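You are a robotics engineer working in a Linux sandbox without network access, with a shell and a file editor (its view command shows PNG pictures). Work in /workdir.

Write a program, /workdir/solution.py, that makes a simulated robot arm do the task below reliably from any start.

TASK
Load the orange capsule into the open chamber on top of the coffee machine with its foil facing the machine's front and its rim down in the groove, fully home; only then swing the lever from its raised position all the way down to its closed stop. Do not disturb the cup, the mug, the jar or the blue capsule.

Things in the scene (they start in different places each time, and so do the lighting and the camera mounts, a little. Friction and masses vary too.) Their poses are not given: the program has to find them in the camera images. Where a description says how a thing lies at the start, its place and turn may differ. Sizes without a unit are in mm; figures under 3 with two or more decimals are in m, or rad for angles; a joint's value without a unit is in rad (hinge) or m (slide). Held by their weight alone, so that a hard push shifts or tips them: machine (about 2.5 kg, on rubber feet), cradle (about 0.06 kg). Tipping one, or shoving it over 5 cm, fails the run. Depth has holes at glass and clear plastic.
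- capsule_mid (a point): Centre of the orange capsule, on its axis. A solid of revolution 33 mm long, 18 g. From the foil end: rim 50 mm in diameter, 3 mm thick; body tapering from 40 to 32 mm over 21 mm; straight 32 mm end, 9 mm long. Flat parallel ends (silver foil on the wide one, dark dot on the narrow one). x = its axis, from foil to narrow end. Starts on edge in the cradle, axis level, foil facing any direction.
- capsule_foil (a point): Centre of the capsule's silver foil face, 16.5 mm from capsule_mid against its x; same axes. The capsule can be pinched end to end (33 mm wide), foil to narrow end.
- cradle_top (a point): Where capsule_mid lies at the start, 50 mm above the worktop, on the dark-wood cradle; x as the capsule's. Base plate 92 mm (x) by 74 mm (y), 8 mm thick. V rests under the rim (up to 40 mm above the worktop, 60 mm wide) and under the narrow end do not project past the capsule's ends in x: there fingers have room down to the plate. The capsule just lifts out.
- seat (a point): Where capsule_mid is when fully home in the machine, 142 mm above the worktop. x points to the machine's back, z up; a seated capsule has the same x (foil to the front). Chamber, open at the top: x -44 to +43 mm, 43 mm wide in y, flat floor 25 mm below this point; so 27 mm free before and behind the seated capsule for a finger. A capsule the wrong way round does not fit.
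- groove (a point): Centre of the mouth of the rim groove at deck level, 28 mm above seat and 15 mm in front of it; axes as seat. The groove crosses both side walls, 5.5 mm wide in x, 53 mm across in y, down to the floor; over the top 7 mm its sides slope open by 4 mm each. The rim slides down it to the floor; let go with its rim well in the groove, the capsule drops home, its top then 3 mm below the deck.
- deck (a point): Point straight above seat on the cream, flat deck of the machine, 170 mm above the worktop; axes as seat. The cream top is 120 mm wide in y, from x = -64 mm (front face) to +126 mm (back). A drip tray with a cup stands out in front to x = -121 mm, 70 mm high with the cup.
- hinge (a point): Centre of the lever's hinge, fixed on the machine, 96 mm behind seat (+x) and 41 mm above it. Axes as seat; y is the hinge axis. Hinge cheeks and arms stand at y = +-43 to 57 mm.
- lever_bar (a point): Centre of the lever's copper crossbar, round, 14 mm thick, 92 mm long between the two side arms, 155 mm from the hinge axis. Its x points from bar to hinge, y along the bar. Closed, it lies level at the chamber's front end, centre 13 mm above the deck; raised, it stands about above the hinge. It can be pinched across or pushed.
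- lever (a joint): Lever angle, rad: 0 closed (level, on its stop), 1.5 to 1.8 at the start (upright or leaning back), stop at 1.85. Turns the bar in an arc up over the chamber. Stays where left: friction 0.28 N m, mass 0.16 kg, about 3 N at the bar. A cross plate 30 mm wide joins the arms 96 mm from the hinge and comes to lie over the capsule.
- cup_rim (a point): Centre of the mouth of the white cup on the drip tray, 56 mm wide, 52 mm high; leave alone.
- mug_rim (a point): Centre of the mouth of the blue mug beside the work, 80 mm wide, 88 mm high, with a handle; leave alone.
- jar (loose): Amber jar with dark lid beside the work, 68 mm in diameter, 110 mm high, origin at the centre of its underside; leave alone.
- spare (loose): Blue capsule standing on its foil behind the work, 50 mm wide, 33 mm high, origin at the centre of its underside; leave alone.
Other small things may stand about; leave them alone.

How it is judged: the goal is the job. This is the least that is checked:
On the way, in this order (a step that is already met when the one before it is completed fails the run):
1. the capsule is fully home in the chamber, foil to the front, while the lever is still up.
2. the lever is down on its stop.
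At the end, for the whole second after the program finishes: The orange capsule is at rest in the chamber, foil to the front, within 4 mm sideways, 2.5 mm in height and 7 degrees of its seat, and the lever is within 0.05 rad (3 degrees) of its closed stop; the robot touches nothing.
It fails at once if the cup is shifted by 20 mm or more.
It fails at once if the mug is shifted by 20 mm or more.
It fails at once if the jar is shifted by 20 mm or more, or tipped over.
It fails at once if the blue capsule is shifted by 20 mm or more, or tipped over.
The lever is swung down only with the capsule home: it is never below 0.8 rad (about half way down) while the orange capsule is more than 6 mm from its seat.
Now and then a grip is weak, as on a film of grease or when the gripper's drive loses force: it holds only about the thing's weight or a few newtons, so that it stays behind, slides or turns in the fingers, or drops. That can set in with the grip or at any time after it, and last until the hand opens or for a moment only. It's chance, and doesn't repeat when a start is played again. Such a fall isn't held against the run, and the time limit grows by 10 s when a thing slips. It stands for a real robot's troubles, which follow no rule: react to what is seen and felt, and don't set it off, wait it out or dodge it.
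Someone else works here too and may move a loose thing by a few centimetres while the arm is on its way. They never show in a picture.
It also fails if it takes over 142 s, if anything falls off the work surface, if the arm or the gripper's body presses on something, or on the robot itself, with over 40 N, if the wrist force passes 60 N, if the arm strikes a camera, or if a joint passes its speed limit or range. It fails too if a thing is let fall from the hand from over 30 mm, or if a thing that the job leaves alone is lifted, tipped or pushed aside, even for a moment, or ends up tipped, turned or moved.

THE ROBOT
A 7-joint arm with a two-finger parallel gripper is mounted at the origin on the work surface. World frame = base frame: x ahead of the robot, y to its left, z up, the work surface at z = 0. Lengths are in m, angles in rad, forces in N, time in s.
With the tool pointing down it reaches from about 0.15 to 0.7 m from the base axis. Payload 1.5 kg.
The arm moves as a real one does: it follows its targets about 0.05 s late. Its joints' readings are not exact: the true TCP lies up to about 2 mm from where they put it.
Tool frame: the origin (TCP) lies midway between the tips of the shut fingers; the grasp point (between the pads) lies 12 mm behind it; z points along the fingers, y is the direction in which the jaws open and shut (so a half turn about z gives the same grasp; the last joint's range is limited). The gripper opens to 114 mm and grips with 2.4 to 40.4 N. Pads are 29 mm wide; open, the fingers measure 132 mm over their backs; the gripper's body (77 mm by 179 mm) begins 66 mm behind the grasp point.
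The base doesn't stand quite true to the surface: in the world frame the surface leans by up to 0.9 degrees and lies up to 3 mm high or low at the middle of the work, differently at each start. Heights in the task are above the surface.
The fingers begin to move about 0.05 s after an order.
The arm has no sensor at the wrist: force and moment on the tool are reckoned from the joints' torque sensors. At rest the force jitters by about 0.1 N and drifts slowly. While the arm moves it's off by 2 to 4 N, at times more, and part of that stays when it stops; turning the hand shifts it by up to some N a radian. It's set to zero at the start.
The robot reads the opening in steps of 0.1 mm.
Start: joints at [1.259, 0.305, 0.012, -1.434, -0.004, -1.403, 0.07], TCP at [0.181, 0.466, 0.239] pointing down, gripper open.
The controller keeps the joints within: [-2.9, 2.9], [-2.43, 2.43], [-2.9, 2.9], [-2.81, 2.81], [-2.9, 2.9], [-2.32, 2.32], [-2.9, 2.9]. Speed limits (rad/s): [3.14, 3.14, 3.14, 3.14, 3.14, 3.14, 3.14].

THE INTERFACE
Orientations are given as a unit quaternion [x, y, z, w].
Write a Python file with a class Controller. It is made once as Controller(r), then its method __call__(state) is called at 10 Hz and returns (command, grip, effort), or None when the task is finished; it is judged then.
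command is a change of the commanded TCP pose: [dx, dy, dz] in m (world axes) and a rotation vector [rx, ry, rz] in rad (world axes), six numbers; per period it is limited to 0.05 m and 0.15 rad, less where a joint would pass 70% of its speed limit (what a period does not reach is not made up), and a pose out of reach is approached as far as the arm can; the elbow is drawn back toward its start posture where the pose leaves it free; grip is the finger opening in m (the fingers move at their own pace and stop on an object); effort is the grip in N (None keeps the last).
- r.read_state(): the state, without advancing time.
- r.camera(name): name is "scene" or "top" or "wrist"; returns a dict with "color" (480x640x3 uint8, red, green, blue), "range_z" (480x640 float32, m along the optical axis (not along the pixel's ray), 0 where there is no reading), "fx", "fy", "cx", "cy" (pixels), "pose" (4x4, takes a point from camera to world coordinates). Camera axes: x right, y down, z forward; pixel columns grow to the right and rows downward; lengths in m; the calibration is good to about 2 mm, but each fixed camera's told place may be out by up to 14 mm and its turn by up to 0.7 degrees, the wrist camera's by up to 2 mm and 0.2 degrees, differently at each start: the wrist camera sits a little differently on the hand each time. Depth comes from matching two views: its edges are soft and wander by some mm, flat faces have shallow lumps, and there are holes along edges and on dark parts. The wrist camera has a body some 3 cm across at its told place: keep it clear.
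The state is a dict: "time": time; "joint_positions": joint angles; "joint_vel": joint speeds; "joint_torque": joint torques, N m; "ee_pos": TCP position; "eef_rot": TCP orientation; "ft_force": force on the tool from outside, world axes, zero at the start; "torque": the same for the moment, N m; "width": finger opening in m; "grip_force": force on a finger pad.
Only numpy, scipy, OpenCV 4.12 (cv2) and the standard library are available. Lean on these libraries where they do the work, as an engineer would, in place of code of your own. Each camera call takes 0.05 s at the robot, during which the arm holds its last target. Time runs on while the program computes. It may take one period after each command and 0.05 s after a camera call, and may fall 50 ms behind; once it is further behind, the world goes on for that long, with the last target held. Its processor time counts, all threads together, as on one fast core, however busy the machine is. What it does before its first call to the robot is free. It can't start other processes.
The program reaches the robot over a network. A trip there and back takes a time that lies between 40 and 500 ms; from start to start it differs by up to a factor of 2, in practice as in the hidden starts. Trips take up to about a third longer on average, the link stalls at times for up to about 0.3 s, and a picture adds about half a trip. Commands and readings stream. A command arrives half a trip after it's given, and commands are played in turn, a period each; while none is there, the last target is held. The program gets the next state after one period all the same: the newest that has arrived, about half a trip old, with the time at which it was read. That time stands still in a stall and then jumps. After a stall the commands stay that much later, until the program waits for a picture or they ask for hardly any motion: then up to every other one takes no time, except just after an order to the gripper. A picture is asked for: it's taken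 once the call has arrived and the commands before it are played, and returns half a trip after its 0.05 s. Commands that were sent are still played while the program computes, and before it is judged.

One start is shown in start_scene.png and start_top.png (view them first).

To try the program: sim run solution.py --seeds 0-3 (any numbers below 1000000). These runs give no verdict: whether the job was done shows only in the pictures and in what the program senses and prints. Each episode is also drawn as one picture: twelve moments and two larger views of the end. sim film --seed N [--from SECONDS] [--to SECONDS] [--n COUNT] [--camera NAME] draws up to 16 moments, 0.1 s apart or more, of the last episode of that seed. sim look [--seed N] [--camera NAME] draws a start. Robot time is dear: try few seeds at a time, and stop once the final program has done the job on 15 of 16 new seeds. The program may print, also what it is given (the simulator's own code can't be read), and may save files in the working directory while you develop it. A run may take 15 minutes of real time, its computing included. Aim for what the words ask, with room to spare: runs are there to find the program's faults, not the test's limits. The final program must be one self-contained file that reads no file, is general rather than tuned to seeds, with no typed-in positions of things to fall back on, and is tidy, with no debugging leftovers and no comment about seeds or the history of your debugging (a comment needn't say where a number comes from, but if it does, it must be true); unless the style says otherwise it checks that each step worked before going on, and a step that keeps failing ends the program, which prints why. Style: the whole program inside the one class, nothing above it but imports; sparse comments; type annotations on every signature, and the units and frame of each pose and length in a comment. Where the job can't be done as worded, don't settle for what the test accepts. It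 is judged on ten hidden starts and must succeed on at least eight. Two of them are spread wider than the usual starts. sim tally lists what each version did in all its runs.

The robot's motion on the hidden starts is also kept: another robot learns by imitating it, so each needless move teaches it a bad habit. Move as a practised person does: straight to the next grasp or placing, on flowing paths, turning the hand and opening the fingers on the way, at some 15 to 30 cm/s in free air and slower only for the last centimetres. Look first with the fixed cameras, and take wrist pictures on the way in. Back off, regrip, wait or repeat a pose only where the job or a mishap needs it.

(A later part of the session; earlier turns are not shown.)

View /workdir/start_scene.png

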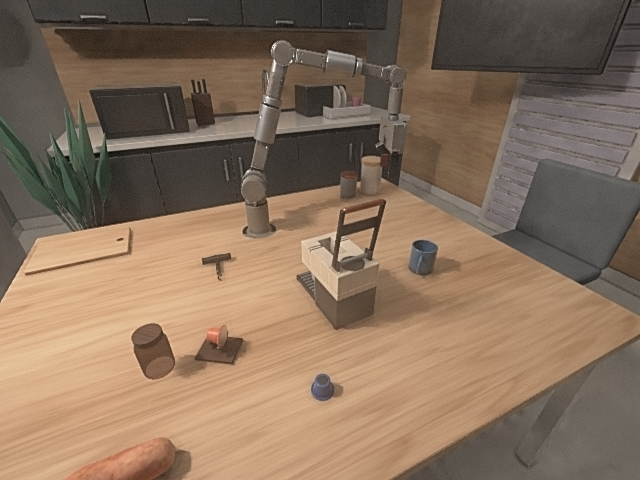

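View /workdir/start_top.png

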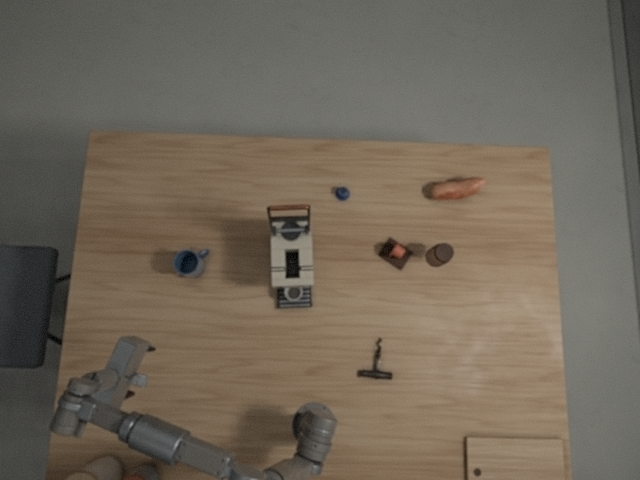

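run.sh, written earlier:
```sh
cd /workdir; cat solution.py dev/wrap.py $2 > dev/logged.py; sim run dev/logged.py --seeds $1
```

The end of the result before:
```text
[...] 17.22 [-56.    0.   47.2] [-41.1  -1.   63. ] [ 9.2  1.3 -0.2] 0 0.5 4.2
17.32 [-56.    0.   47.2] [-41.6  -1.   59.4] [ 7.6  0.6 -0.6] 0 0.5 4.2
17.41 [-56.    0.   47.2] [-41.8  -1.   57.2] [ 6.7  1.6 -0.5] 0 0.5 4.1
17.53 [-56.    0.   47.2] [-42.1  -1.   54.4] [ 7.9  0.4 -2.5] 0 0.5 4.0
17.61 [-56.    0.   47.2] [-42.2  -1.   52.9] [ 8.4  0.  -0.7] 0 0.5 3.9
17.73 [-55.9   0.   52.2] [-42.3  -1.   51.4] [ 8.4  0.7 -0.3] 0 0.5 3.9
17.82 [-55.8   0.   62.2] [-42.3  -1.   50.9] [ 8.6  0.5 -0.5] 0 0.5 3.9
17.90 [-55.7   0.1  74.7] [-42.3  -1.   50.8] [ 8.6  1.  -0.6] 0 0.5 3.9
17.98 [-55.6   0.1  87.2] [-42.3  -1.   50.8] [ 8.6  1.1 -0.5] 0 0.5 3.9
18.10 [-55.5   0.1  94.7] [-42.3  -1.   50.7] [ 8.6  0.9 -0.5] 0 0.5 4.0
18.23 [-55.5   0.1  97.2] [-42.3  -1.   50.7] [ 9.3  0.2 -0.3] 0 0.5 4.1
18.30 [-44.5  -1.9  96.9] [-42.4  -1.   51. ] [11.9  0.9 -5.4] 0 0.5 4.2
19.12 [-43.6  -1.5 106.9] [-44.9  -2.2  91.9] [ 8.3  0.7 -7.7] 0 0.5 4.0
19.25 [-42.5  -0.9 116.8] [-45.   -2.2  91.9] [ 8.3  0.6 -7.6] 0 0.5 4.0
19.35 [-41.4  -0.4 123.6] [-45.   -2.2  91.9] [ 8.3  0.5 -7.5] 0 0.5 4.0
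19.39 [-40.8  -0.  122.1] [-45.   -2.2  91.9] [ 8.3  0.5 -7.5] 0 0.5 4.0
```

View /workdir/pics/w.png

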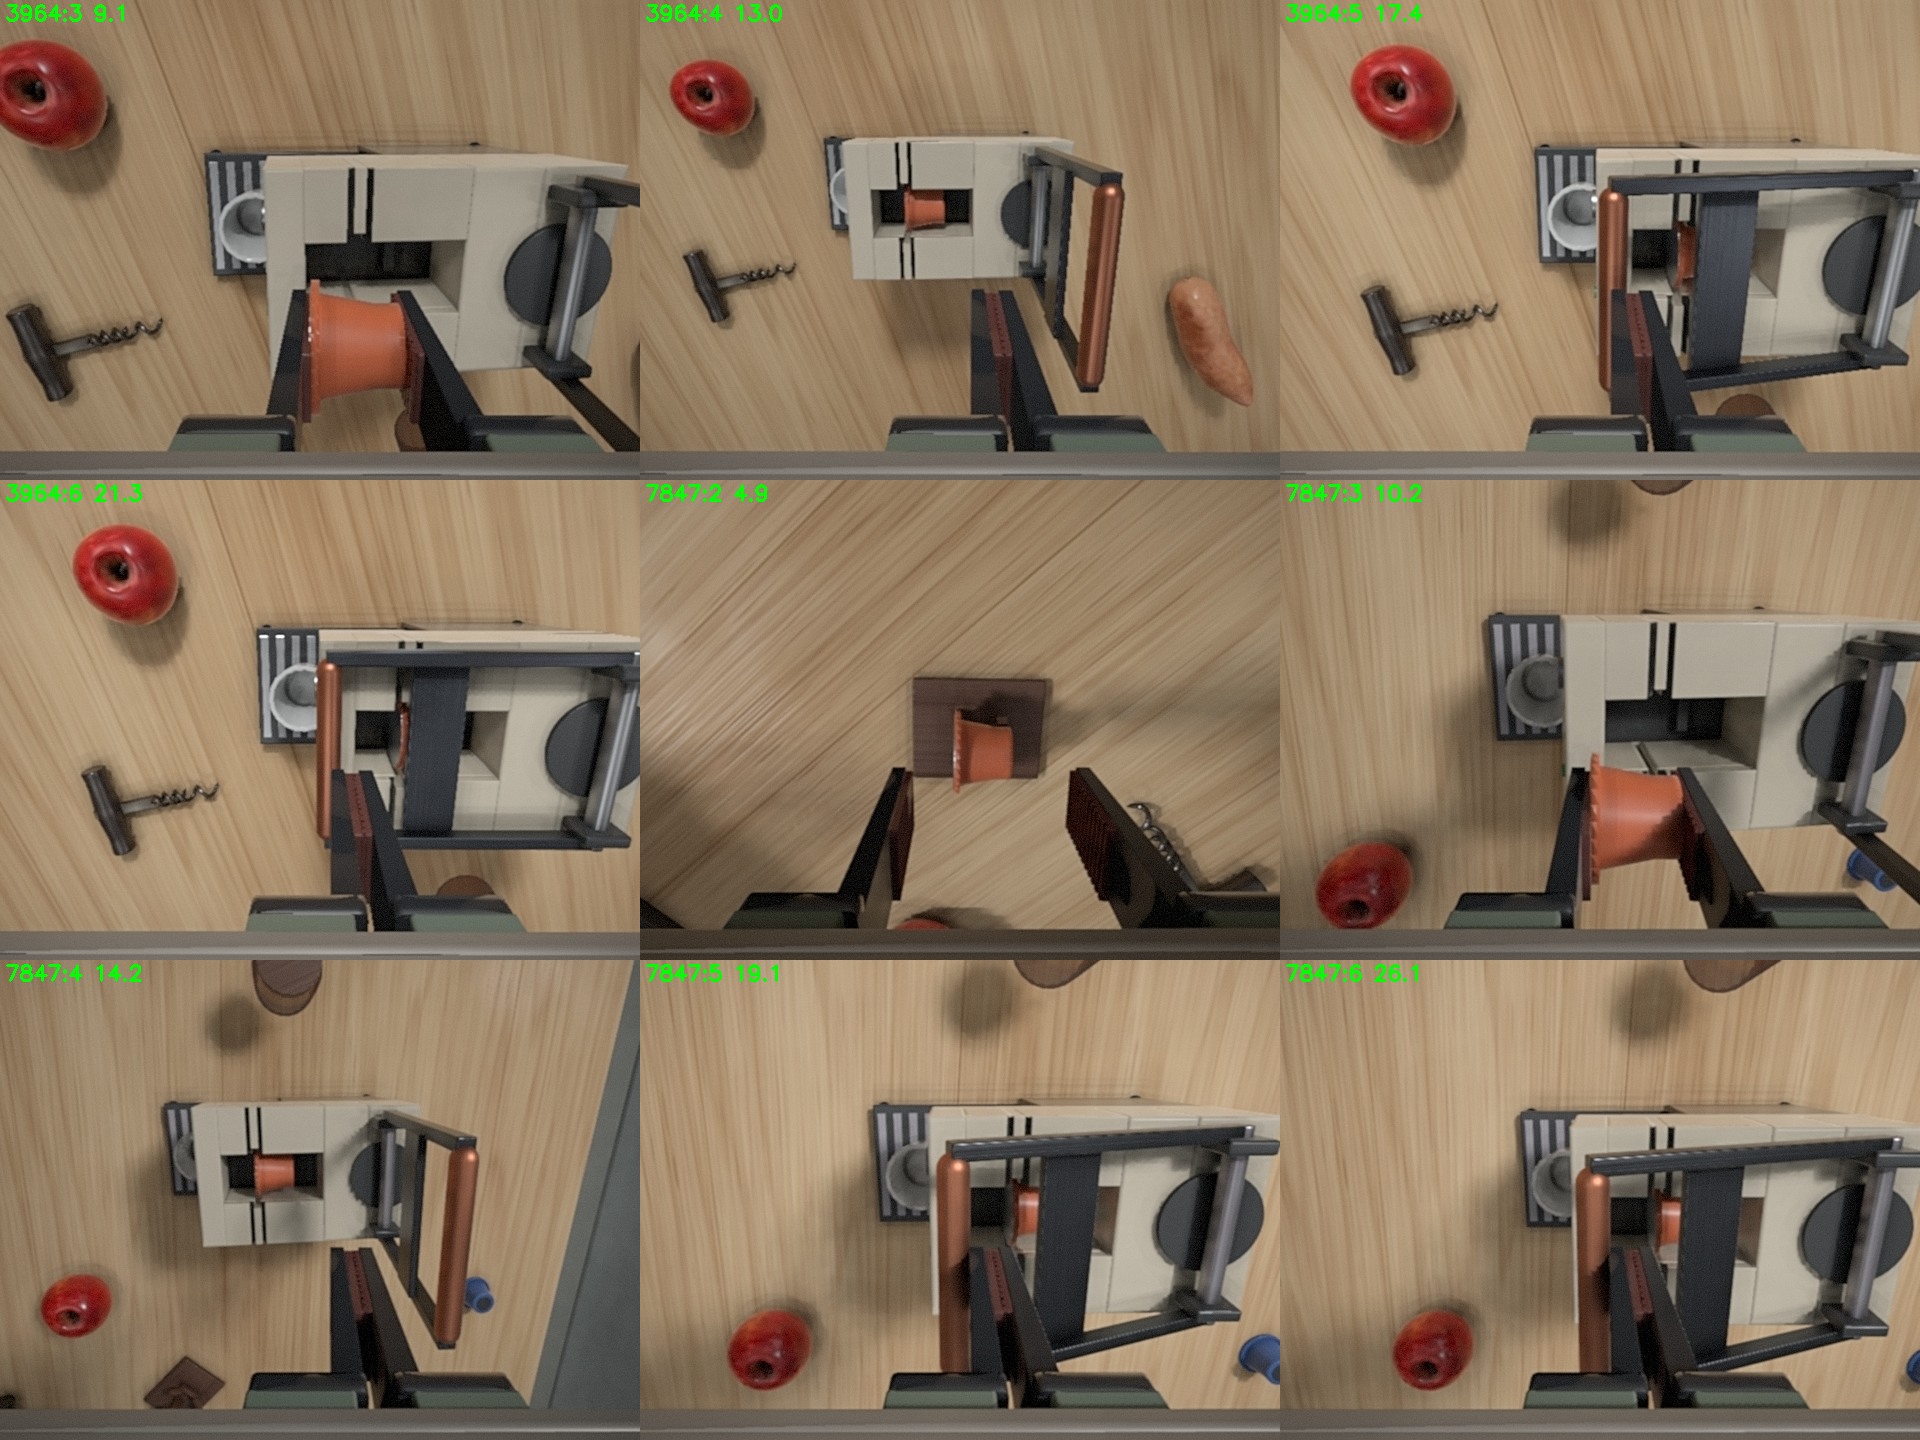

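```bash
cd /workdir; python3 dev/log.py 3964 4 3 6.8; python3 dev/log.py 3964 4 8.4 11.6;  python3 dev/log.py 3964 4 18.5 22
cat > dev/t2.py <<'E'
from off import *
ims=[]
for k in sys.argv[1:]:
    k,_,i=k.partition(':'); i=int(i or 3)
    c,v=load(k,i); h=c._fit_held_capsule(v); print(h); ims.append(np.vstack(draw(c,v,(c._to_world(v.tool,h),c.side*v.tool[:3,1]))))
    c,v=load(k,i+1); c._locate_machine(v); f=c._fit_loose_capsule(v,c.machine[:3,3],c.machine[:3,0]); print(c._to_local(c.machine,f[0]),f[1]@c.machine[:3,:3]); ims.append(np.vstack(draw(c,v,f,80,6)))
cv2.imwrite('pics/g.png',np.hstack(ims))
E
python3 dev/t2.py 3964 7847
```

View /workdir/pics/g.png

```text
3.02 [  1.7 392.1 -14.2] [-113.7  425.1   16.8] [-0.5 -1.5  1.4] 66 66.0 0.0
3.15 [ 12.2 389.3 -16.7] [-80.1 416.3   8.9] [-0.8 -1.7  1.3] 66 66.0 0.0
3.26 [ 16.3 388.2 -17.7] [-52.8 409.2   2.5] [-2.5 -1.8 -0. ] 66 66.0 0.0
3.37 [ 16.9 388.4 -19. ] [-26.1 401.9  -3.8] [-0.9 -0.9 -0.1] 66 66.0 0.0
4.06 [ 13.9 387.4 -24.7] [ 18.7 388.7 -16.9] [ 0.5 -1.7  0.1] 66 66.0 0.0
4.13 [  9.7 386.1 -33.3] [ 18.6 388.7 -17.2] [-0.1 -1.6  1. ] 66 66.0 0.0
4.27 [  5.5 384.8 -45.1] [ 18.7 388.6 -17.5] [-0.4 -1.2  0.9] 66 66.0 0.0
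4.37 [  2.8 383.9 -57.4] [ 18.8 389.3 -19.3] [-0.  -1.2  2. ] 66 66.0 0.0
4.47 [  1.7 383.4 -70. ] [ 15.8 389.1 -25.8] [-1.1 -1.  -0.3] 66 66.0 0.0
4.56 [  1.8 383.3 -83. ] [ 13.3 386.9 -30.4] [-0.3  0.7  1.8] 66 66.0 0.0
4.65 [  1.9 383.3 -94.1] [ 11.3 384.4 -37.5] [-1.1 -2.4  0.9] 66 66.0 0.0
4.76 [   2.   383.2 -101.8] [  6.7 381.9 -50.2] [-2.  -0.9 -1. ] 66 66.0 0.0
4.87 [   2.   383.2 -106.3] [  2.2 381.8 -62. ] [-1.3 -0.9 -0.1] 66 66.0 0.0
4.95 [   2.1  383.2 -107.6] [  1.8 382.8 -70.1] [-1.4 -0.9  0.5] 66 66.0 0.0
5.03 [   2.1  383.2 -107.6] [  2.3 383.1 -79.6] [-1.  -0.5 -0.7] 0 66.0 0.0
5.15 [   2.1  383.2 -107.6] [  2.4 382.5 -94.6] [-0.9 -1.2  0.3] 0 66.0 0.0
5.26 [   2.1  383.2 -107.6] [   2.5  381.9 -103.3] [-0.9 -1.4 -0.9] 0 66.0 0.0
5.35 [   2.1  383.2 -107.6] [   2.8  381.7 -107.3] [-2.9 -1.2  0.9] 0 66.0 0.0
5.47 [   2.1  383.2 -107.6] [   3.1  381.5 -109.3] [-1.8 -1.5  0.1] 0 65.2 0.0
5.56 [   2.1  383.2 -107.6] [   2.9  381.3 -110.5] [-2.3 -0.7  1.2] 0 57.3 0.0
5.66 [   2.1  383.2 -107.6] [   2.6  381.  -111.8] [-1.2 -0.9  0.3] 0 46.4 0.0
5.77 [   2.1  383.2 -107.6] [   2.5  381.  -111.9] [-0.9 -1.7  1.3] 0 34.2 0.0
5.83 [   2.   383.2 -103.1] [   2.7  381.1 -111.2] [-1.6 -1.5  1.4] 0 33.0 13.9
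5.96 [  2.  383.3 -94.1] [   2.9  381.3 -110.1] [-2.1 -0.4  0.4] 0 33.0 13.9
6.06 [  1.8 380.6 -81.1] [   3.   381.5 -109.5] [-1.7 -0.2 -0.4] 0 33.0 13.9
6.17 [  1.3 374.3 -64.3] [   3.   381.6 -109.1] [-1.4 -0.2 -0.2] 0 33.0 13.9
6.26 [  0.4 364.  -48.5] [   3.   381.6 -108.4] [-0.2 -1.  -1.5] 0 33.0 13.9
6.33 [ -0.7 349.7 -33.7] [   2.7  381.4 -105.9] [-0.2 -1.5 -1.1] 0 33.0 13.9
6.45 [ -1.9 334.  -19.7] [  1.2 380.2 -95.7] [-3.3 -0.8 -1.8] 0 33.0 13.9
6.53 [ -3.2 317.6  -6.6] [  1.5 378.8 -85.3] [-1.4 -0.9 -1.6] 0 33.0 13.9
6.66 [ -4.5 300.7   5.8] [  1.9 371.3 -62.6] [-1.2 -2.1 -2.3] 0 33.0 13.9
6.76 [ -5.8 283.   17.1] [  3.5 362.2 -44.8] [ 0.3 -0.4 -1. ] 0 33.0 13.9
8.44 [-26.5   6.1  73.6] [-22.7  38.9  75.4] [ 1.1  0.7 -0.4] 0 33.0 13.9
8.57 [-23.2   5.5  72.2] [-24.4  14.8  75.7] [ 0.1 -1.4 -0.4] 0 33.0 13.9
9.23 [-18.7   5.4  67.5] [-25.5   5.7  73.8] [ 0.3 -1.1 -0.6] 0 33.0 13.9
9.32 [-12.    5.3  60.4] [-25.6   5.3  73.3] [ 0.2 -1.2 -0.1] 0 33.0 13.9
9.42 [-5.   5.2 51.1] [-25.6   5.2  72.8] [-0.1 -1.1  0.1] 0 33.0 13.9
9.54 [-0.3  5.1 41.8] [-24.8   4.8  71. ] [-0.7 -1.9  0.5] 0 33.0 13.9
9.62 [ 2.3  5.1 33.4] [-23.3   4.6  67.7] [-0.7 -0.3  1.6] 0 33.0 13.9
9.74 [ 2.5  5.  26. ] [-16.9   4.4  59.8] [ 0.6 -0.5 -1. ] 0 33.0 13.9
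9.79 [ 2.5  5.  19.5] [-13.5   4.4  56.5] [-0.2 -0.4 -0.5] 0 33.0 13.9
9.93 [ 2.4  5.  13.9] [-4.2  4.3 46.2] [-0.1 -0.8  1. ] 0 33.0 13.9
10.02 [2.3 5.  8.4] [-0.4  4.2 39.8] [-0.6 -0.6 -0.5] 0 33.0 13.9
10.12 [2.3 5.  2.9] [ 2.2  4.1 31.8] [-2.5 -1.   0.2] 0 33.0 13.9
10.24 [ 2.2  5.  -2.6] [ 2.7  3.9 23.1] [-2.9 -2.1 -0.6] 0 33.0 13.9
10.31 [ 2.1  5.  -7.5] [ 2.8  3.8 18.6] [-0.7 -0.5 -0.1] 0 33.0 13.9
10.43 [  2.1   5.  -11. ] [ 2.7  3.7 11.3] [-0.9 -2.  -0. ] 0 33.0 13.9
10.54 [  2.1   5.  -13.1] [2.7 3.5 5.2] [-0.9 -1.   0.7] 0 33.0 13.9
10.64 [  2.1   5.  -13.9] [ 2.6  3.5 -0.4] [-0.5 -0.5  0.2] 0 33.0 13.9
10.69 [  2.1   5.  -13.9] [ 2.6  3.5 -3.2] [ 0.  -0.4  0.5] 45 33.0 13.9
10.83 [  2.1   5.  -13.9] [  2.5   3.5 -10.2] [-0.8 -2.8  0.1] 45 33.0 13.9
10.90 [  1.8   4.8 -10.6] [  2.4   3.5 -12.5] [ 0.7 -1.6  0.4] 45 33.0 13.9
11.03 [ 1.3  4.2 -4.2] [  2.3   3.5 -15.5] [ 0.2 -2.5  0.1] 45 33.0 13.9
11.11 [0.5 3.4 5.5] [  2.3   3.5 -16. ] [ 0.3 -1.1  1. ] 45 33.0 13.9
11.23 [-0.5  2.2 18.4] [  2.3   4.1 -16.1] [-0.1 -1.   1. ] 45 40.8 0.0
11.32 [-1.8  1.2 32.9] [  2.3   5.2 -16.2] [ 0.9 -2.3  0.9] 45 44.4 0.0
11.44 [-3.8  0.5 51.1] [ -0.7   5.5 -15.7] [-0.5 -1.7 -1.6] 0 45.0 0.0
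11.52 [-6.5  0.1 73.1] [ -1.1   4.6 -10.9] [ 0.8 -0.  -2.2] 0 45.0 0.0
18.57 [-56.    0.   48.5] [-53.1   0.1  65.5] [0.2 0.6 0.7] 0 0.5 0.5
18.68 [-56.    0.   47.5] [-53.9   0.1  59.7] [ 2.  -1.6  1.9] 0 0.5 0.5
18.78 [-56.    0.   47.2] [-54.2   0.1  55.4] [0.3 0.7 1.8] 0 0.5 0.5
18.88 [-56.    0.   47.2] [-54.5   0.1  52.6] [ 0.6 -0.1  0.6] 0 0.5 0.5
18.94 [-56.    0.   47.2] [-54.6   0.1  51.2] [ 0.9 -0.1  1.2] 0 0.5 0.6
18.97 [-56.    0.   47.2] [-54.6   0.1  50.7] [0.4 0.4 0.9] 0 0.5 0.6
19.17 [-56.    0.   47.2] [-54.6   0.1  50. ] [-0.6  0.2  7.2] 0 0.5 3.6
19.28 [-56.    0.   47.2] [-54.6   0.1  50. ] [-0.5  0.2  7.4] 0 0.5 3.7
19.38 [-56.    0.   47.2] [-54.6   0.1  50. ] [-0.1  0.1  7.2] 0 0.5 3.7
19.48 [-56.    0.   47.2] [-54.6   0.1  50. ] [-0.2  0.2  7. ] 0 0.5 3.6
19.57 [-56.    0.   47.2] [-54.6   0.1  50. ] [-0.4  0.2  7. ] 0 0.5 3.6
19.68 [-56.  -0.  46.] [-54.6   0.1  50. ] [-0.5  0.1  7. ] 0 0.5 3.6
19.78 [-56.  -0.  46.] [-54.6   0.1  50. ] [-0.3  0.   7. ] 0 0.5 3.6
19.88 [-56.  -0.  46.] [-54.6   0.1  50. ] [-0.3  0.   6.9] 0 0.5 3.5
19.98 [-56.  -0.  46.] [-54.6   0.1  50. ] [-0.2  0.2  6.7] 0 0.5 3.5
20.08 [-56.  -0.  46.] [-54.6   0.1  49.9] [-0.5 -0.3  8.5] 0 0.5 4.5
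20.18 [-56.   0.  51.] [-54.6   0.1  49.9] [-0.7 -0.2  9.6] 0 0.5 5.0
20.26 [-56.    0.2  61. ] [-54.6   0.1  49.9] [-0.7 -0.1  9.7] 0 0.5 5.0
20.38 [-56.1   0.3  73.5] [-54.6   0.1  49.9] [-0.6 -0.2  9.4] 0 0.5 5.0
20.48 [-56.1   0.5  86. ] [-54.6   0.1  49.9] [-0.5 -0.2  9.5] 0 0.5 5.0
20.58 [-56.1   0.5  93.5] [-54.6   0.1  49.9] [-0.4 -0.2  8.4] 0 0.5 4.6
20.67 [-56.1   0.6  96. ] [-55.7   0.3  50.7] [ 3.2 -0.7  0.1] 0 0.5 0.0
20.77 [-56.1   0.6  96. ] [-60.4   0.2  57.4] [ 1.2 -0.6 -1. ] 0 0.5 0.0
[-0.0051 -0.0004 -0.0212]
[0.0021 0.0024 0.0004] [0.9989 0.0257 0.0382]
[ 0.0001 -0.002  -0.0188]
[0.0016 0.0014 0.0002] [0.9999 0.0042 0.0118]
```

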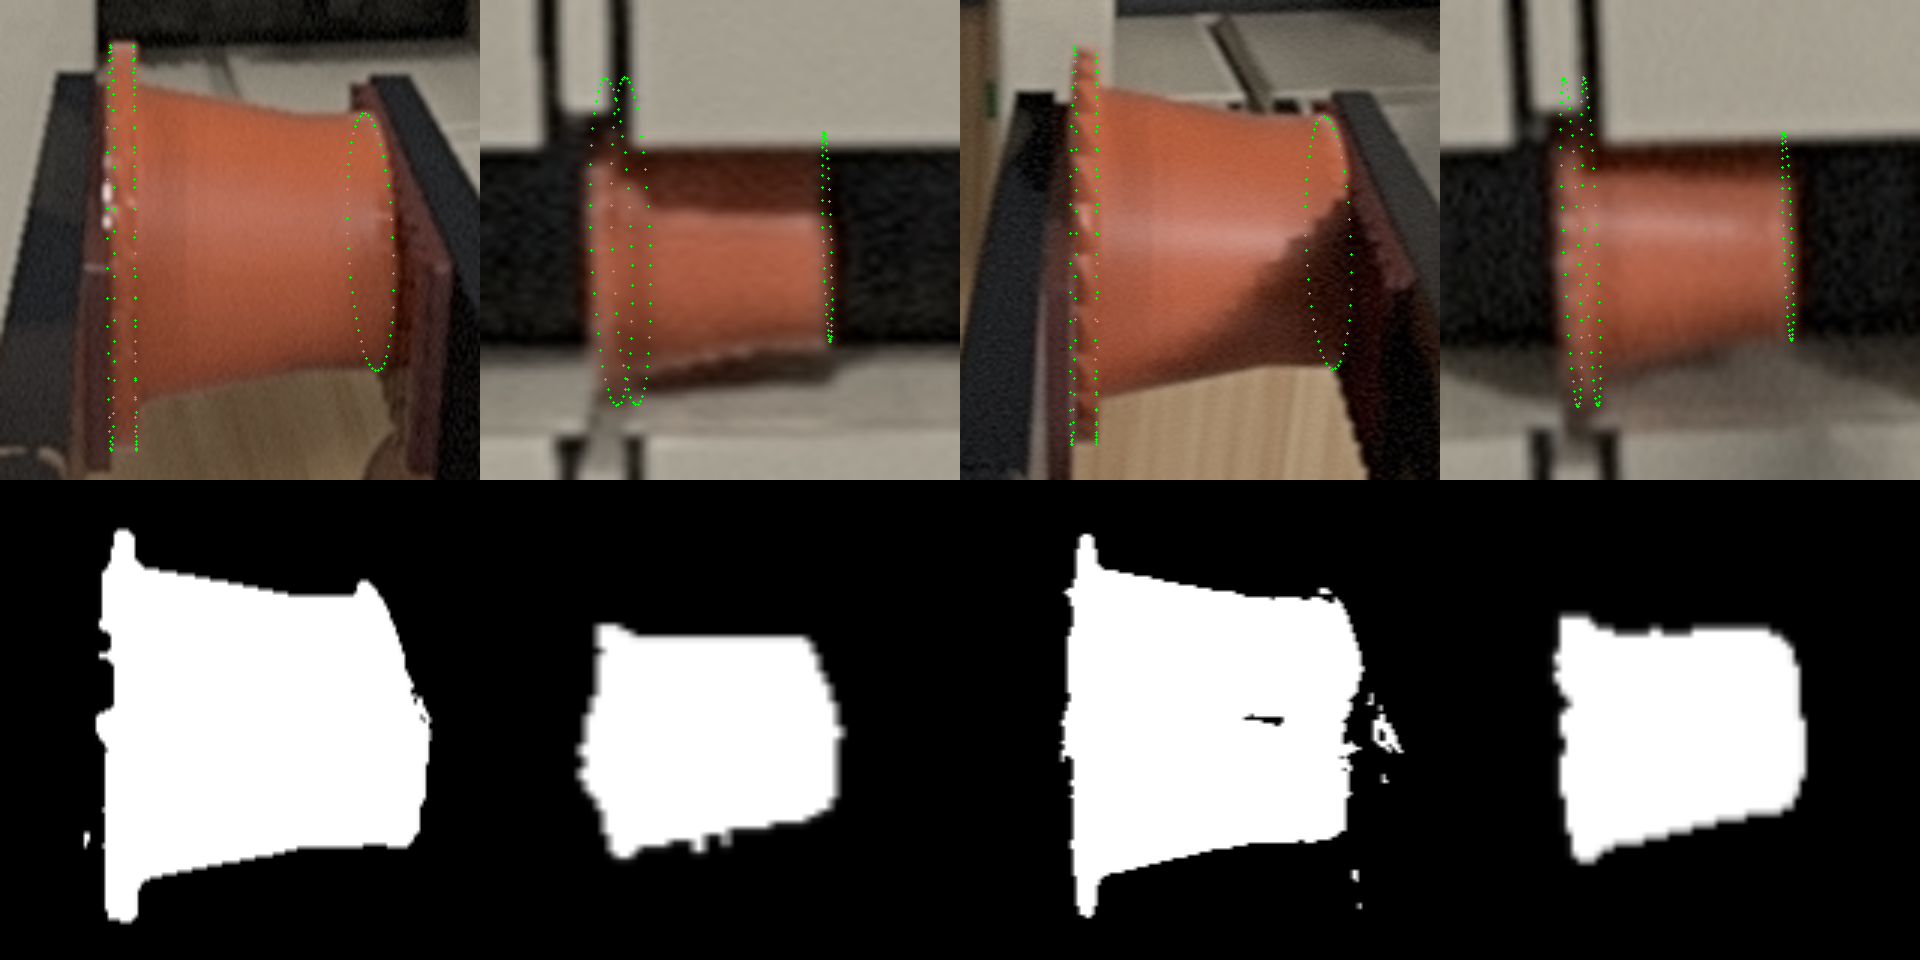

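```bash
cd /workdir; cat > /tmp/e.py <<'E'
from ed import *
rep('''    WRIST = 0.319  # m from the TCP back to the wrist joint
    STRETCH = (0.30, 0.775)  # m, comfortable range from shoulder to wrist joint
''','''    UPPER_ARM, FOREARM, WRIST = 0.438, 0.372, 0.319  # m; WRIST is from its joint to the TCP
    START = np.array([0.181, 0.466, 0.239])  # m, world: the TCP as commanded at the start
''')
rep("self.target = self.home = self._measured_pose()","self.target = self.home = np.r_[self.START, self._measured_pose()[3], 0.0, 0.0]")
rep("        self.at_rest = False\n","")
rep("self.target, self.at_rest = pose, False","self.target = pose")
s=load().replace("        self._resync()\n",""); i=s.index("    def _resync"); j=s.index("    def _hold("); s=s[:i]+s[j:]
i=s.index("    def _catch_up"); j=s.index("    def _pinch("); s=s[:i]+s[j:]
open('/workdir/solution.py','w').write(s)
rep('''        self.state, self.at_rest = self.robot.read_state(), True
        view.tool = self._frame(self._measured_pose())
''','''        self.state = self.robot.read_state()
        reached = self._measured_pose()
        view.tool = self._frame(reached)
        if not np.allclose(reached, self.target, rtol=0, atol=[0.009] * 3 + [0.04] * 3):
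            self.target = reached  # what the arm's limits cut from a command is not made up
''')
meth('_close_lever','''
    def _close_lever(self) -> Generator:
        """The shut fingers draw the bar forward, slide over it and press it onto the stop."""
        lean = self._reach_lean()
        angles = np.linspace(self.lever + self.BEHIND_BAR, 0.06, 40)
        arc = [self._push_pose(a, lean * np.interp(a, [0.95, 1.6], [0, 1])) for a in angles]
        # The last pose lies a little past the stop; the arm yields that much with a few newtons.
        path = [arc[0] + self.OVER_BAR, *arc, self._push_pose(-0.024, 0.0)]
        speeds = [0.2, self.NEAR, *np.interp(angles[1:], [0.06, 0.4], [0.08, 0.16]), 0.04]
        if not (yield from self._move(path, speeds, self._force_guard(20.0))):
            yield from self._hold(1)
        yield from self._move([self._backed_off(self.target, 0.055)], 0.2)
        self._measure_lever(self._look("wrist"), 0.142)
        return None if self.lever < 0.03 else f"the lever stands at {self.lever:.2f} rad"
''')
rep("    LEVER, BAR_RADIUS = 0.155, 0.007  # m\n","""    LEVER, BAR_RADIUS = 0.155, 0.007  # m
    BEHIND_BAR = 0.08  # rad of lever angle between bar and fingers as they come down
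    OVER_BAR = np.array([0.0, 0.0, 0.036, 0.0, 0.0, 0.0])  # pose offset from there, m, world
""")
rep("self._push_pose(self.lever + 0.06, lean) + [0, 0, 0.036, 0, 0, 0]","self._push_pose(self.lever + self.BEHIND_BAR, lean) + self.OVER_BAR")
meth('_push_pose','''
    def _push_pose(self, angle: float, lean: float) -> np.ndarray:
        """Pose at which the shut fingers touch the bar with the lever at `angle`."""
        # The bar's centre, m ahead of and beyond the TCP. It passes under the tips in one level
        # stroke, which runs on a little because the wrist yields sideways.
        ahead = np.interp(angle, [0.3, 0.87, 0.92, 1.0], [0.0, -0.004, self.FINGER, self.FINGER + self.BAR_RADIUS])
        beyond = np.interp(angle, [0.92, 1.0, 1.2], [self.BAR_RADIUS, 0.0, -0.013])
        return self._machine_pose(self._on_lever(angle, self.LEVER), lean, [0.0, -self.side * ahead, beyond])
''')
meth('_reachable','''
    def _reachable(self, pose: np.ndarray) -> bool:
        """Whether the arm, elbow up, takes `pose` well within its joints' ranges."""
        pointing = self._frame(pose)[:3, 2]
        wrist = pose[:3] - self.WRIST * pointing - self.SHOULDER
        stretch, bearing = np.linalg.norm(wrist), np.arctan2(wrist[1], wrist[0])
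        if not 0.30 < stretch < 0.775 or abs(pose[3] - bearing) > 2.6 or np.hypot(*wrist[:2]) < 0.17:
            return False
        slope = np.arcsin(wrist[2] / stretch) - np.arccos(
            (self.FOREARM ** 2 + stretch ** 2 - self.UPPER_ARM ** 2) / (2 * self.FOREARM * stretch))
        forearm = [np.cos(slope) * np.cos(bearing), np.cos(slope) * np.sin(bearing), np.sin(slope)]
        return bool(0.4 < np.arccos(pointing @ forearm) < 2.15)
''')
meth('_plan_grasp','''
    def _plan_grasp(self, centre: np.ndarray, axis: np.ndarray) -> Optional[SimpleNamespace]:
        """The end-to-end pinch with room around it that needs the least turning."""
        options = []
        for side in (1.0, -1.0):
            yaw = self._unwrap(np.arctan2(axis[1], axis[0]) + side * np.pi / 2, centre)
            turning = 0.6 * abs(yaw - self.target[3]) + abs(self._loading_yaw(side) - yaw)
            for skew, pitch, opening, depth in product(
                    (0.0, 0.13, -0.13), (0.0, 0.3, -0.3, 0.6, -0.6),
                    (self.PICK_OPENING, 0.053, self.RELEASE_OPENING), (self.GRIP_DEPTH, 0.006)):
                cost = turning + 60 * abs(skew) + 20 * abs(pitch) - 100 * opening - 100 * depth
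                options.append((cost, side, opening, depth, (yaw, skew - side * np.arcsin(axis[2]), pitch)))
        obstacles = self._obstacles()
        for margin, (_, side, opening, depth, angles) in product((0.018, 0.003), sorted(options)):
            pose = self._backed_off(np.r_[centre, angles], -depth)
            if self._has_room(pose, opening, obstacles, margin):
                return SimpleNamespace(pose=pose, side=side, opening=opening)
        return None

    def _has_room(self, pose: np.ndarray, opening: float, obstacles: np.ndarray, margin: float) -> bool:
        """Whether the hand can come straight in to `pose`, its body `margin` m clear."""
        if not self._reachable(pose):
            return False
        for distance in (0.0, 0.03, 0.06):
            body, fingers = self._clearance([self._backed_off(pose, distance)], opening, obstacles)
            if body[0] < margin or fingers[0] < 0.002:
                return False
        return True
''')
rep("def _clearance(self, poses: np.ndarray,","def _clearance(self, poses: Sequence[np.ndarray],")
meth('_lay_down','''
    def _lay_down(self, centre: np.ndarray, axis: np.ndarray) -> Generator:
        """Takes a capsule that fell on end by its sides and lays it over on a free spot."""
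        opening, tip = 0.076, 0.72  # m, and rad of pitch to either side
        obstacles = self._obstacles()
        pinch = centre + [0, 0, 0.004 if axis[2] > 0 else 0.009]
        resting = self._to_local(self.machine, centre) * [1, 1, 0] + [0, 0, 0.029 - self.SEAT_HEIGHT]
        spots = [self._to_world(self.machine, resting + distance * way)
                 for distance in (0.0, 0.06, 0.12, 0.2) for way in self._level_axes(8 if distance else 1)]
        spots = [spot for spot in spots if 0.3 < np.hypot(*spot[:2]) < 0.63
                 and np.linalg.norm(obstacles[:, :2] - spot[:2], axis=1).min() > 0.075]

        def plans() -> Generator:
            turns = sorted(np.arange(-3.0, 3.1, 0.3), key=abs)
            grasps = [np.r_[pinch, self.target[3] + turn, 0.0, pitch] for turn, pitch in product(turns, (tip, -tip))]
            grasps = [grasp for grasp in grasps if self._has_room(grasp, opening, obstacles, 0.012)]
            for spot, grasp in product(spots, grasps):
                held = self._to_local(self._frame(grasp), centre)  # m, tool frame
                laid = np.r_[spot, grasp[3:5], -grasp[5]]
                laid[:3] -= self._frame(laid)[:3, :3] @ held
                if self._has_room(laid, opening, obstacles, 0.012):
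                    yield grasp, laid

        grasp, laid = next(plans(), (None, None))
        if grasp is None:
            raise RuntimeError("the capsule stands on end with no room to lay it over")
        self.opening = opening
        yield from self._travel(self._backed_off(grasp, 0.06), last=[grasp])
        yield from self._pinch()
        up = np.array([0, 0, 0.03, 0, 0, 0])
        if self.state["width"] > 0.025:
            yield from self._travel(laid + up, [grasp + up], [laid], lambda: self.state["width"] < 0.025)
        self.opening = opening
        yield from self._hold(4)
        clear = self._backed_off(self.target, 0.05) + up
        yield from self._travel(np.r_[self.target[:3] + [0, 0, 0.1], self.target[3], 0.0, 0.0], [clear])
        return "the capsule had fallen on end"
''')
meth('_travel','''
    def _travel(self, goal: np.ndarray, first: Sequence[np.ndarray] = (), last: Sequence[np.ndarray] = (),
                stop: Optional[Callable[[], bool]] = None) -> Generator:
        """Moves through `first`, by the shortest clear curve to `goal`, and on through `last`."""
        obstacles = self._obstacles()
        best, least = None, np.inf
        for curve, run in self._curves(first[-1] if first else self.target, goal):
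            room = np.minimum(*self._clearance(curve, max(self.opening, self.LENGTH), obstacles))
            wanted = np.minimum(0.04, np.minimum(room[0] + 0.1 * run, room[-1] + 0.1 * (run[-1] - run)))
            shortfall = np.max(wanted - room) + 0.004 * sum(not self._reachable(pose) for pose in curve[2:-2])
            if shortfall < least - 0.002:
                best, least = curve, shortfall
            if least < 0.006:
                break
        speeds = [0.18] * len(first) + [self.FAST] * (len(best) - 1) + [0.08] * len(last)
        return (yield from self._move([*first, *best[1:], *last], speeds, stop))

    def _curves(self, start: np.ndarray, goal: np.ndarray) -> list[tuple[np.ndarray, np.ndarray]]:
        """Cubic curves bowed upward or to the machine's front, shortest first: (poses, m run)."""
        ends = self._to_local(self.machine, np.array([start[:3], goal[:3]]))
        weights = BPoly(np.eye(4)[:, None], [0, 1])(np.linspace(0, 1, 15))
        curves = []
        for shares, rise, swerve in product(((0.33, 0.67), (0.0, 0.4), (0.6, 1.0), (0.0, 1.0)),
                                            (None, 0.0, 0.05, 0.12), (0.0, 0.06, 0.14, 0.24)):
            knots = ends[0] + np.outer(shares, ends[1] - ends[0]) - [swerve, 0, 0]
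            if rise is not None:
                knots[:, 2] = ends[:, 2].max() + rise
            points = self._to_world(self.machine, weights @ np.vstack([ends[0], knots, ends[1]]))
            run = np.r_[0, np.cumsum(np.linalg.norm(np.diff(points, axis=0), axis=1) + 1e-6)]
            curves.append((np.c_[points, start[3:] + np.outer(run / run[-1], (goal - start)[3:])], run))
        return sorted(curves, key=lambda curve: curve[1][-1])
''')
rep("from scipy.ndimage","from scipy.interpolate import BPoly\nfrom scipy.ndimage")
rep('''        lift = self.target + [0, 0, 0.04, 0, 0, 0]
        if (yield from self._travel(hover, [lift], lambda: not self._holding())):''','''        lift = self._backed_off(self.target, 0.045)
        if (yield from self._travel(hover, [lift], stop=lambda: not self._holding())):''')
rep("[0.004, 0.004, 0.003]) or fit[1] @ self.machine[:3, 0] < 0.98","[0.005, 0.005, 0.003]) or fit[1] @ self.machine[:3, 0] < 0.98")
rep('''        self.side, self.opening = grasp.side, grasp.opening
''','''        if not may_roll:
            self.clutter = np.vstack([self.clutter, self._cradle_points(*capsule)])
        self.side, self.opening = grasp.side, grasp.opening
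''')
rep('''    def _finger_boxes(''','''    @staticmethod
    def _cradle_points(centre: np.ndarray, axis: np.ndarray) -> np.ndarray:
        """Points (m, world) on the cradle under a capsule that lies in it."""
        # m, capsule frame
        plate = product(np.linspace(-0.046, 0.046, 8), np.linspace(-0.037, 0.037, 6), [-0.042])
        rests = [(x, side * y, z) for side in (1, -1) for x, y, z in (
            (-0.013, 0.03, -0.01), (-0.013, 0.03, -0.025), (-0.013, 0.012, -0.025), (0.012, 0.018, -0.012))]
        return centre + np.array([*plate, *rests]) @ [axis, np.cross([0, 0, 1], axis), [0, 0, 1]]

    def _finger_boxes(''')
meth('_pinch','''
    def _pinch(self) -> Generator:
        """Closes the fingers until they press, stop or meet."""
        start, self.opening = self.opening, 0.0
        until = self.state["time"] + 2.5
        while self.state["time"] < until and self.state["width"] > 0.02:
            before = self.state
            yield from self._hold(1)
            now = self.state
            stopped = now["time"] > before["time"] + 0.04 and abs(now["width"] - before["width"]) < 0.0005
            if now["width"] < start - 0.004 and (stopped or (self._holding() and now["grip_force"] > self.EFFORT / 2)):
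                return
''')
E
PYTHONPATH=dev python3 /tmp/e.py; rm data/r*; sh dev/run.sh 0-3
```

```text
seed 0: ran (19.24 s, 0.66 s of it while the program computed)
  peaks (forces smoothed over 0.04 s; joint_speed as a share of its limit): {'wrist_N': 7.39, 'joint_speed': 0.33}
  printed:
    key 7235
    1.0 machine [ 0.5893 -0.0694  0.141 ] -0.3481
    1.0 lever 1.721
    1.0 survey [0.5182 0.1447 0.0543] [0.1736 0.9848 0.    ]
    4.3 capsule (array([0.5122, 0.1484, 0.0539]), array([0.2304, 0.9729, 0.0177]))
    8.9 held [ 0.0054 -0.0006 -0.0208] side -1.0 w 0.033 lean 0.0
    8.9 machine [ 0.5804 -0.069   0.1446] -0.3399
    13.0 machine [ 0.5806 -0.0687  0.1449] -0.3379
    13.0 lever 1.702
    13.0 capsule in machine mm [ 0.3 -1.  -0.3] [ 0.9996 -0.0287 -0.0022]
    17.7 lever 0.0
    The capsule is home and the lever is closed.
seed 1: ran (19.3 s, 0.56 s of it while the program computed)
  peaks (forces smoothed over 0.04 s; joint_speed as a share of its limit): {'wrist_N': 13.28, 'joint_speed': 0.31}
  printed:
    key 7824
    0.9 machine [0.4807 0.1156 0.1439] 0.3155
    0.9 lever 1.581
    0.9 survey [ 0.5522 -0.0873  0.0502] [ 0.9848 -0.1736  0.    ]
    4.8 capsule (array([ 0.5547, -0.0963,  0.0485]), array([ 0.9868, -0.162 , -0.0088]))
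    9.2 held [ 0.0005 -0.0031 -0.0198] side 1.0 w 0.0329 lean 0.042
    9.2 machine [0.489  0.0911 0.141 ] 0.3152
    13.3 machine [0.4883 0.091  0.141 ] 0.3148
    13.3 lever 1.572
    13.3 capsule in machine mm [ 1.4 -0.6  0.4] [ 0.9992  0.035  -0.019 ]
    17.8 lever 0.008
    The capsule is home and the lever is closed.
seed 2: ran (18.71 s, 0.54 s of it while the program computed)
  peaks (forces smoothed over 0.04 s; joint_speed as a share of its limit): {'wrist_N': 17.17, 'joint_speed': 0.59}
  printed:
    key 3964
    0.8 machine [ 0.4802 -0.1503  0.139 ] -0.2879
    0.8 lever 1.553
    0.8 survey [0.5924 0.215  0.0551] [-0.9397 -0.342   0.    ]
    3.9 capsule (array([0.5774, 0.2151, 0.0504]), array([-0.9658, -0.259 , -0.0126]))
    8.9 held [-0.0033 -0.0003 -0.0199] side 1.0 w 0.033 lean 0.073
    8.9 machine [ 0.4667 -0.1531  0.1374] -0.2864
    12.9 machine [ 0.4662 -0.1528  0.1373] -0.2888
    12.9 lever 1.533
    12.9 capsule in machine mm [1.3 0.6 0.2] [0.9973 0.0731 0.0115]
    17.3 lever 0.009
    The capsule is home and the lever is closed.
seed 3: ran (23.78 s, 0.57 s of it while the program computed)
  peaks (forces smoothed over 0.04 s; joint_speed as a share of its limit): {'wrist_N': 16.13, 'joint_speed': 0.37}
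  printed:
    key 7847
    1.1 machine [0.5115 0.1987 0.1412] 0.0583
    1.1 lever 1.517
    1.1 survey [ 0.4008 -0.1539  0.0476] [-0.6428 -0.766   0.    ]
    4.9 capsule (array([ 0.3931, -0.1483,  0.0446]), array([-0.6648, -0.747 , -0.0066]))
    10.1 held [ 0.0016 -0.0029 -0.02  ] side 1.0 w 0.0329 lean 0.113
    10.1 machine [0.5083 0.2059 0.1397] 0.0586
    13.8 held [ 0.0026 -0.0016 -0.0184] side 1.0 w 0.0329 lean 0.113
    13.8 machine [0.5083 0.206  0.1397] 0.0579
    17.7 machine [0.5074 0.2059 0.14  ] 0.0569
    17.7 lever 1.53
    17.7 capsule in machine mm [-0.4  2.4 -0. ] [0.9995 0.0277 0.0175]
    22.3 lever 0.005
    The capsule is home and the lever is closed.
seed 0 drawn, picture: /workdir/pics/film_16_0.png
seed 1 drawn, picture: /workdir/pics/film_16_1.png
seed 2 drawn, picture: /workdir/pics/film_16_2.png
seed 3 drawn, picture: /workdir/pics/film_16_3.png
4 run
```

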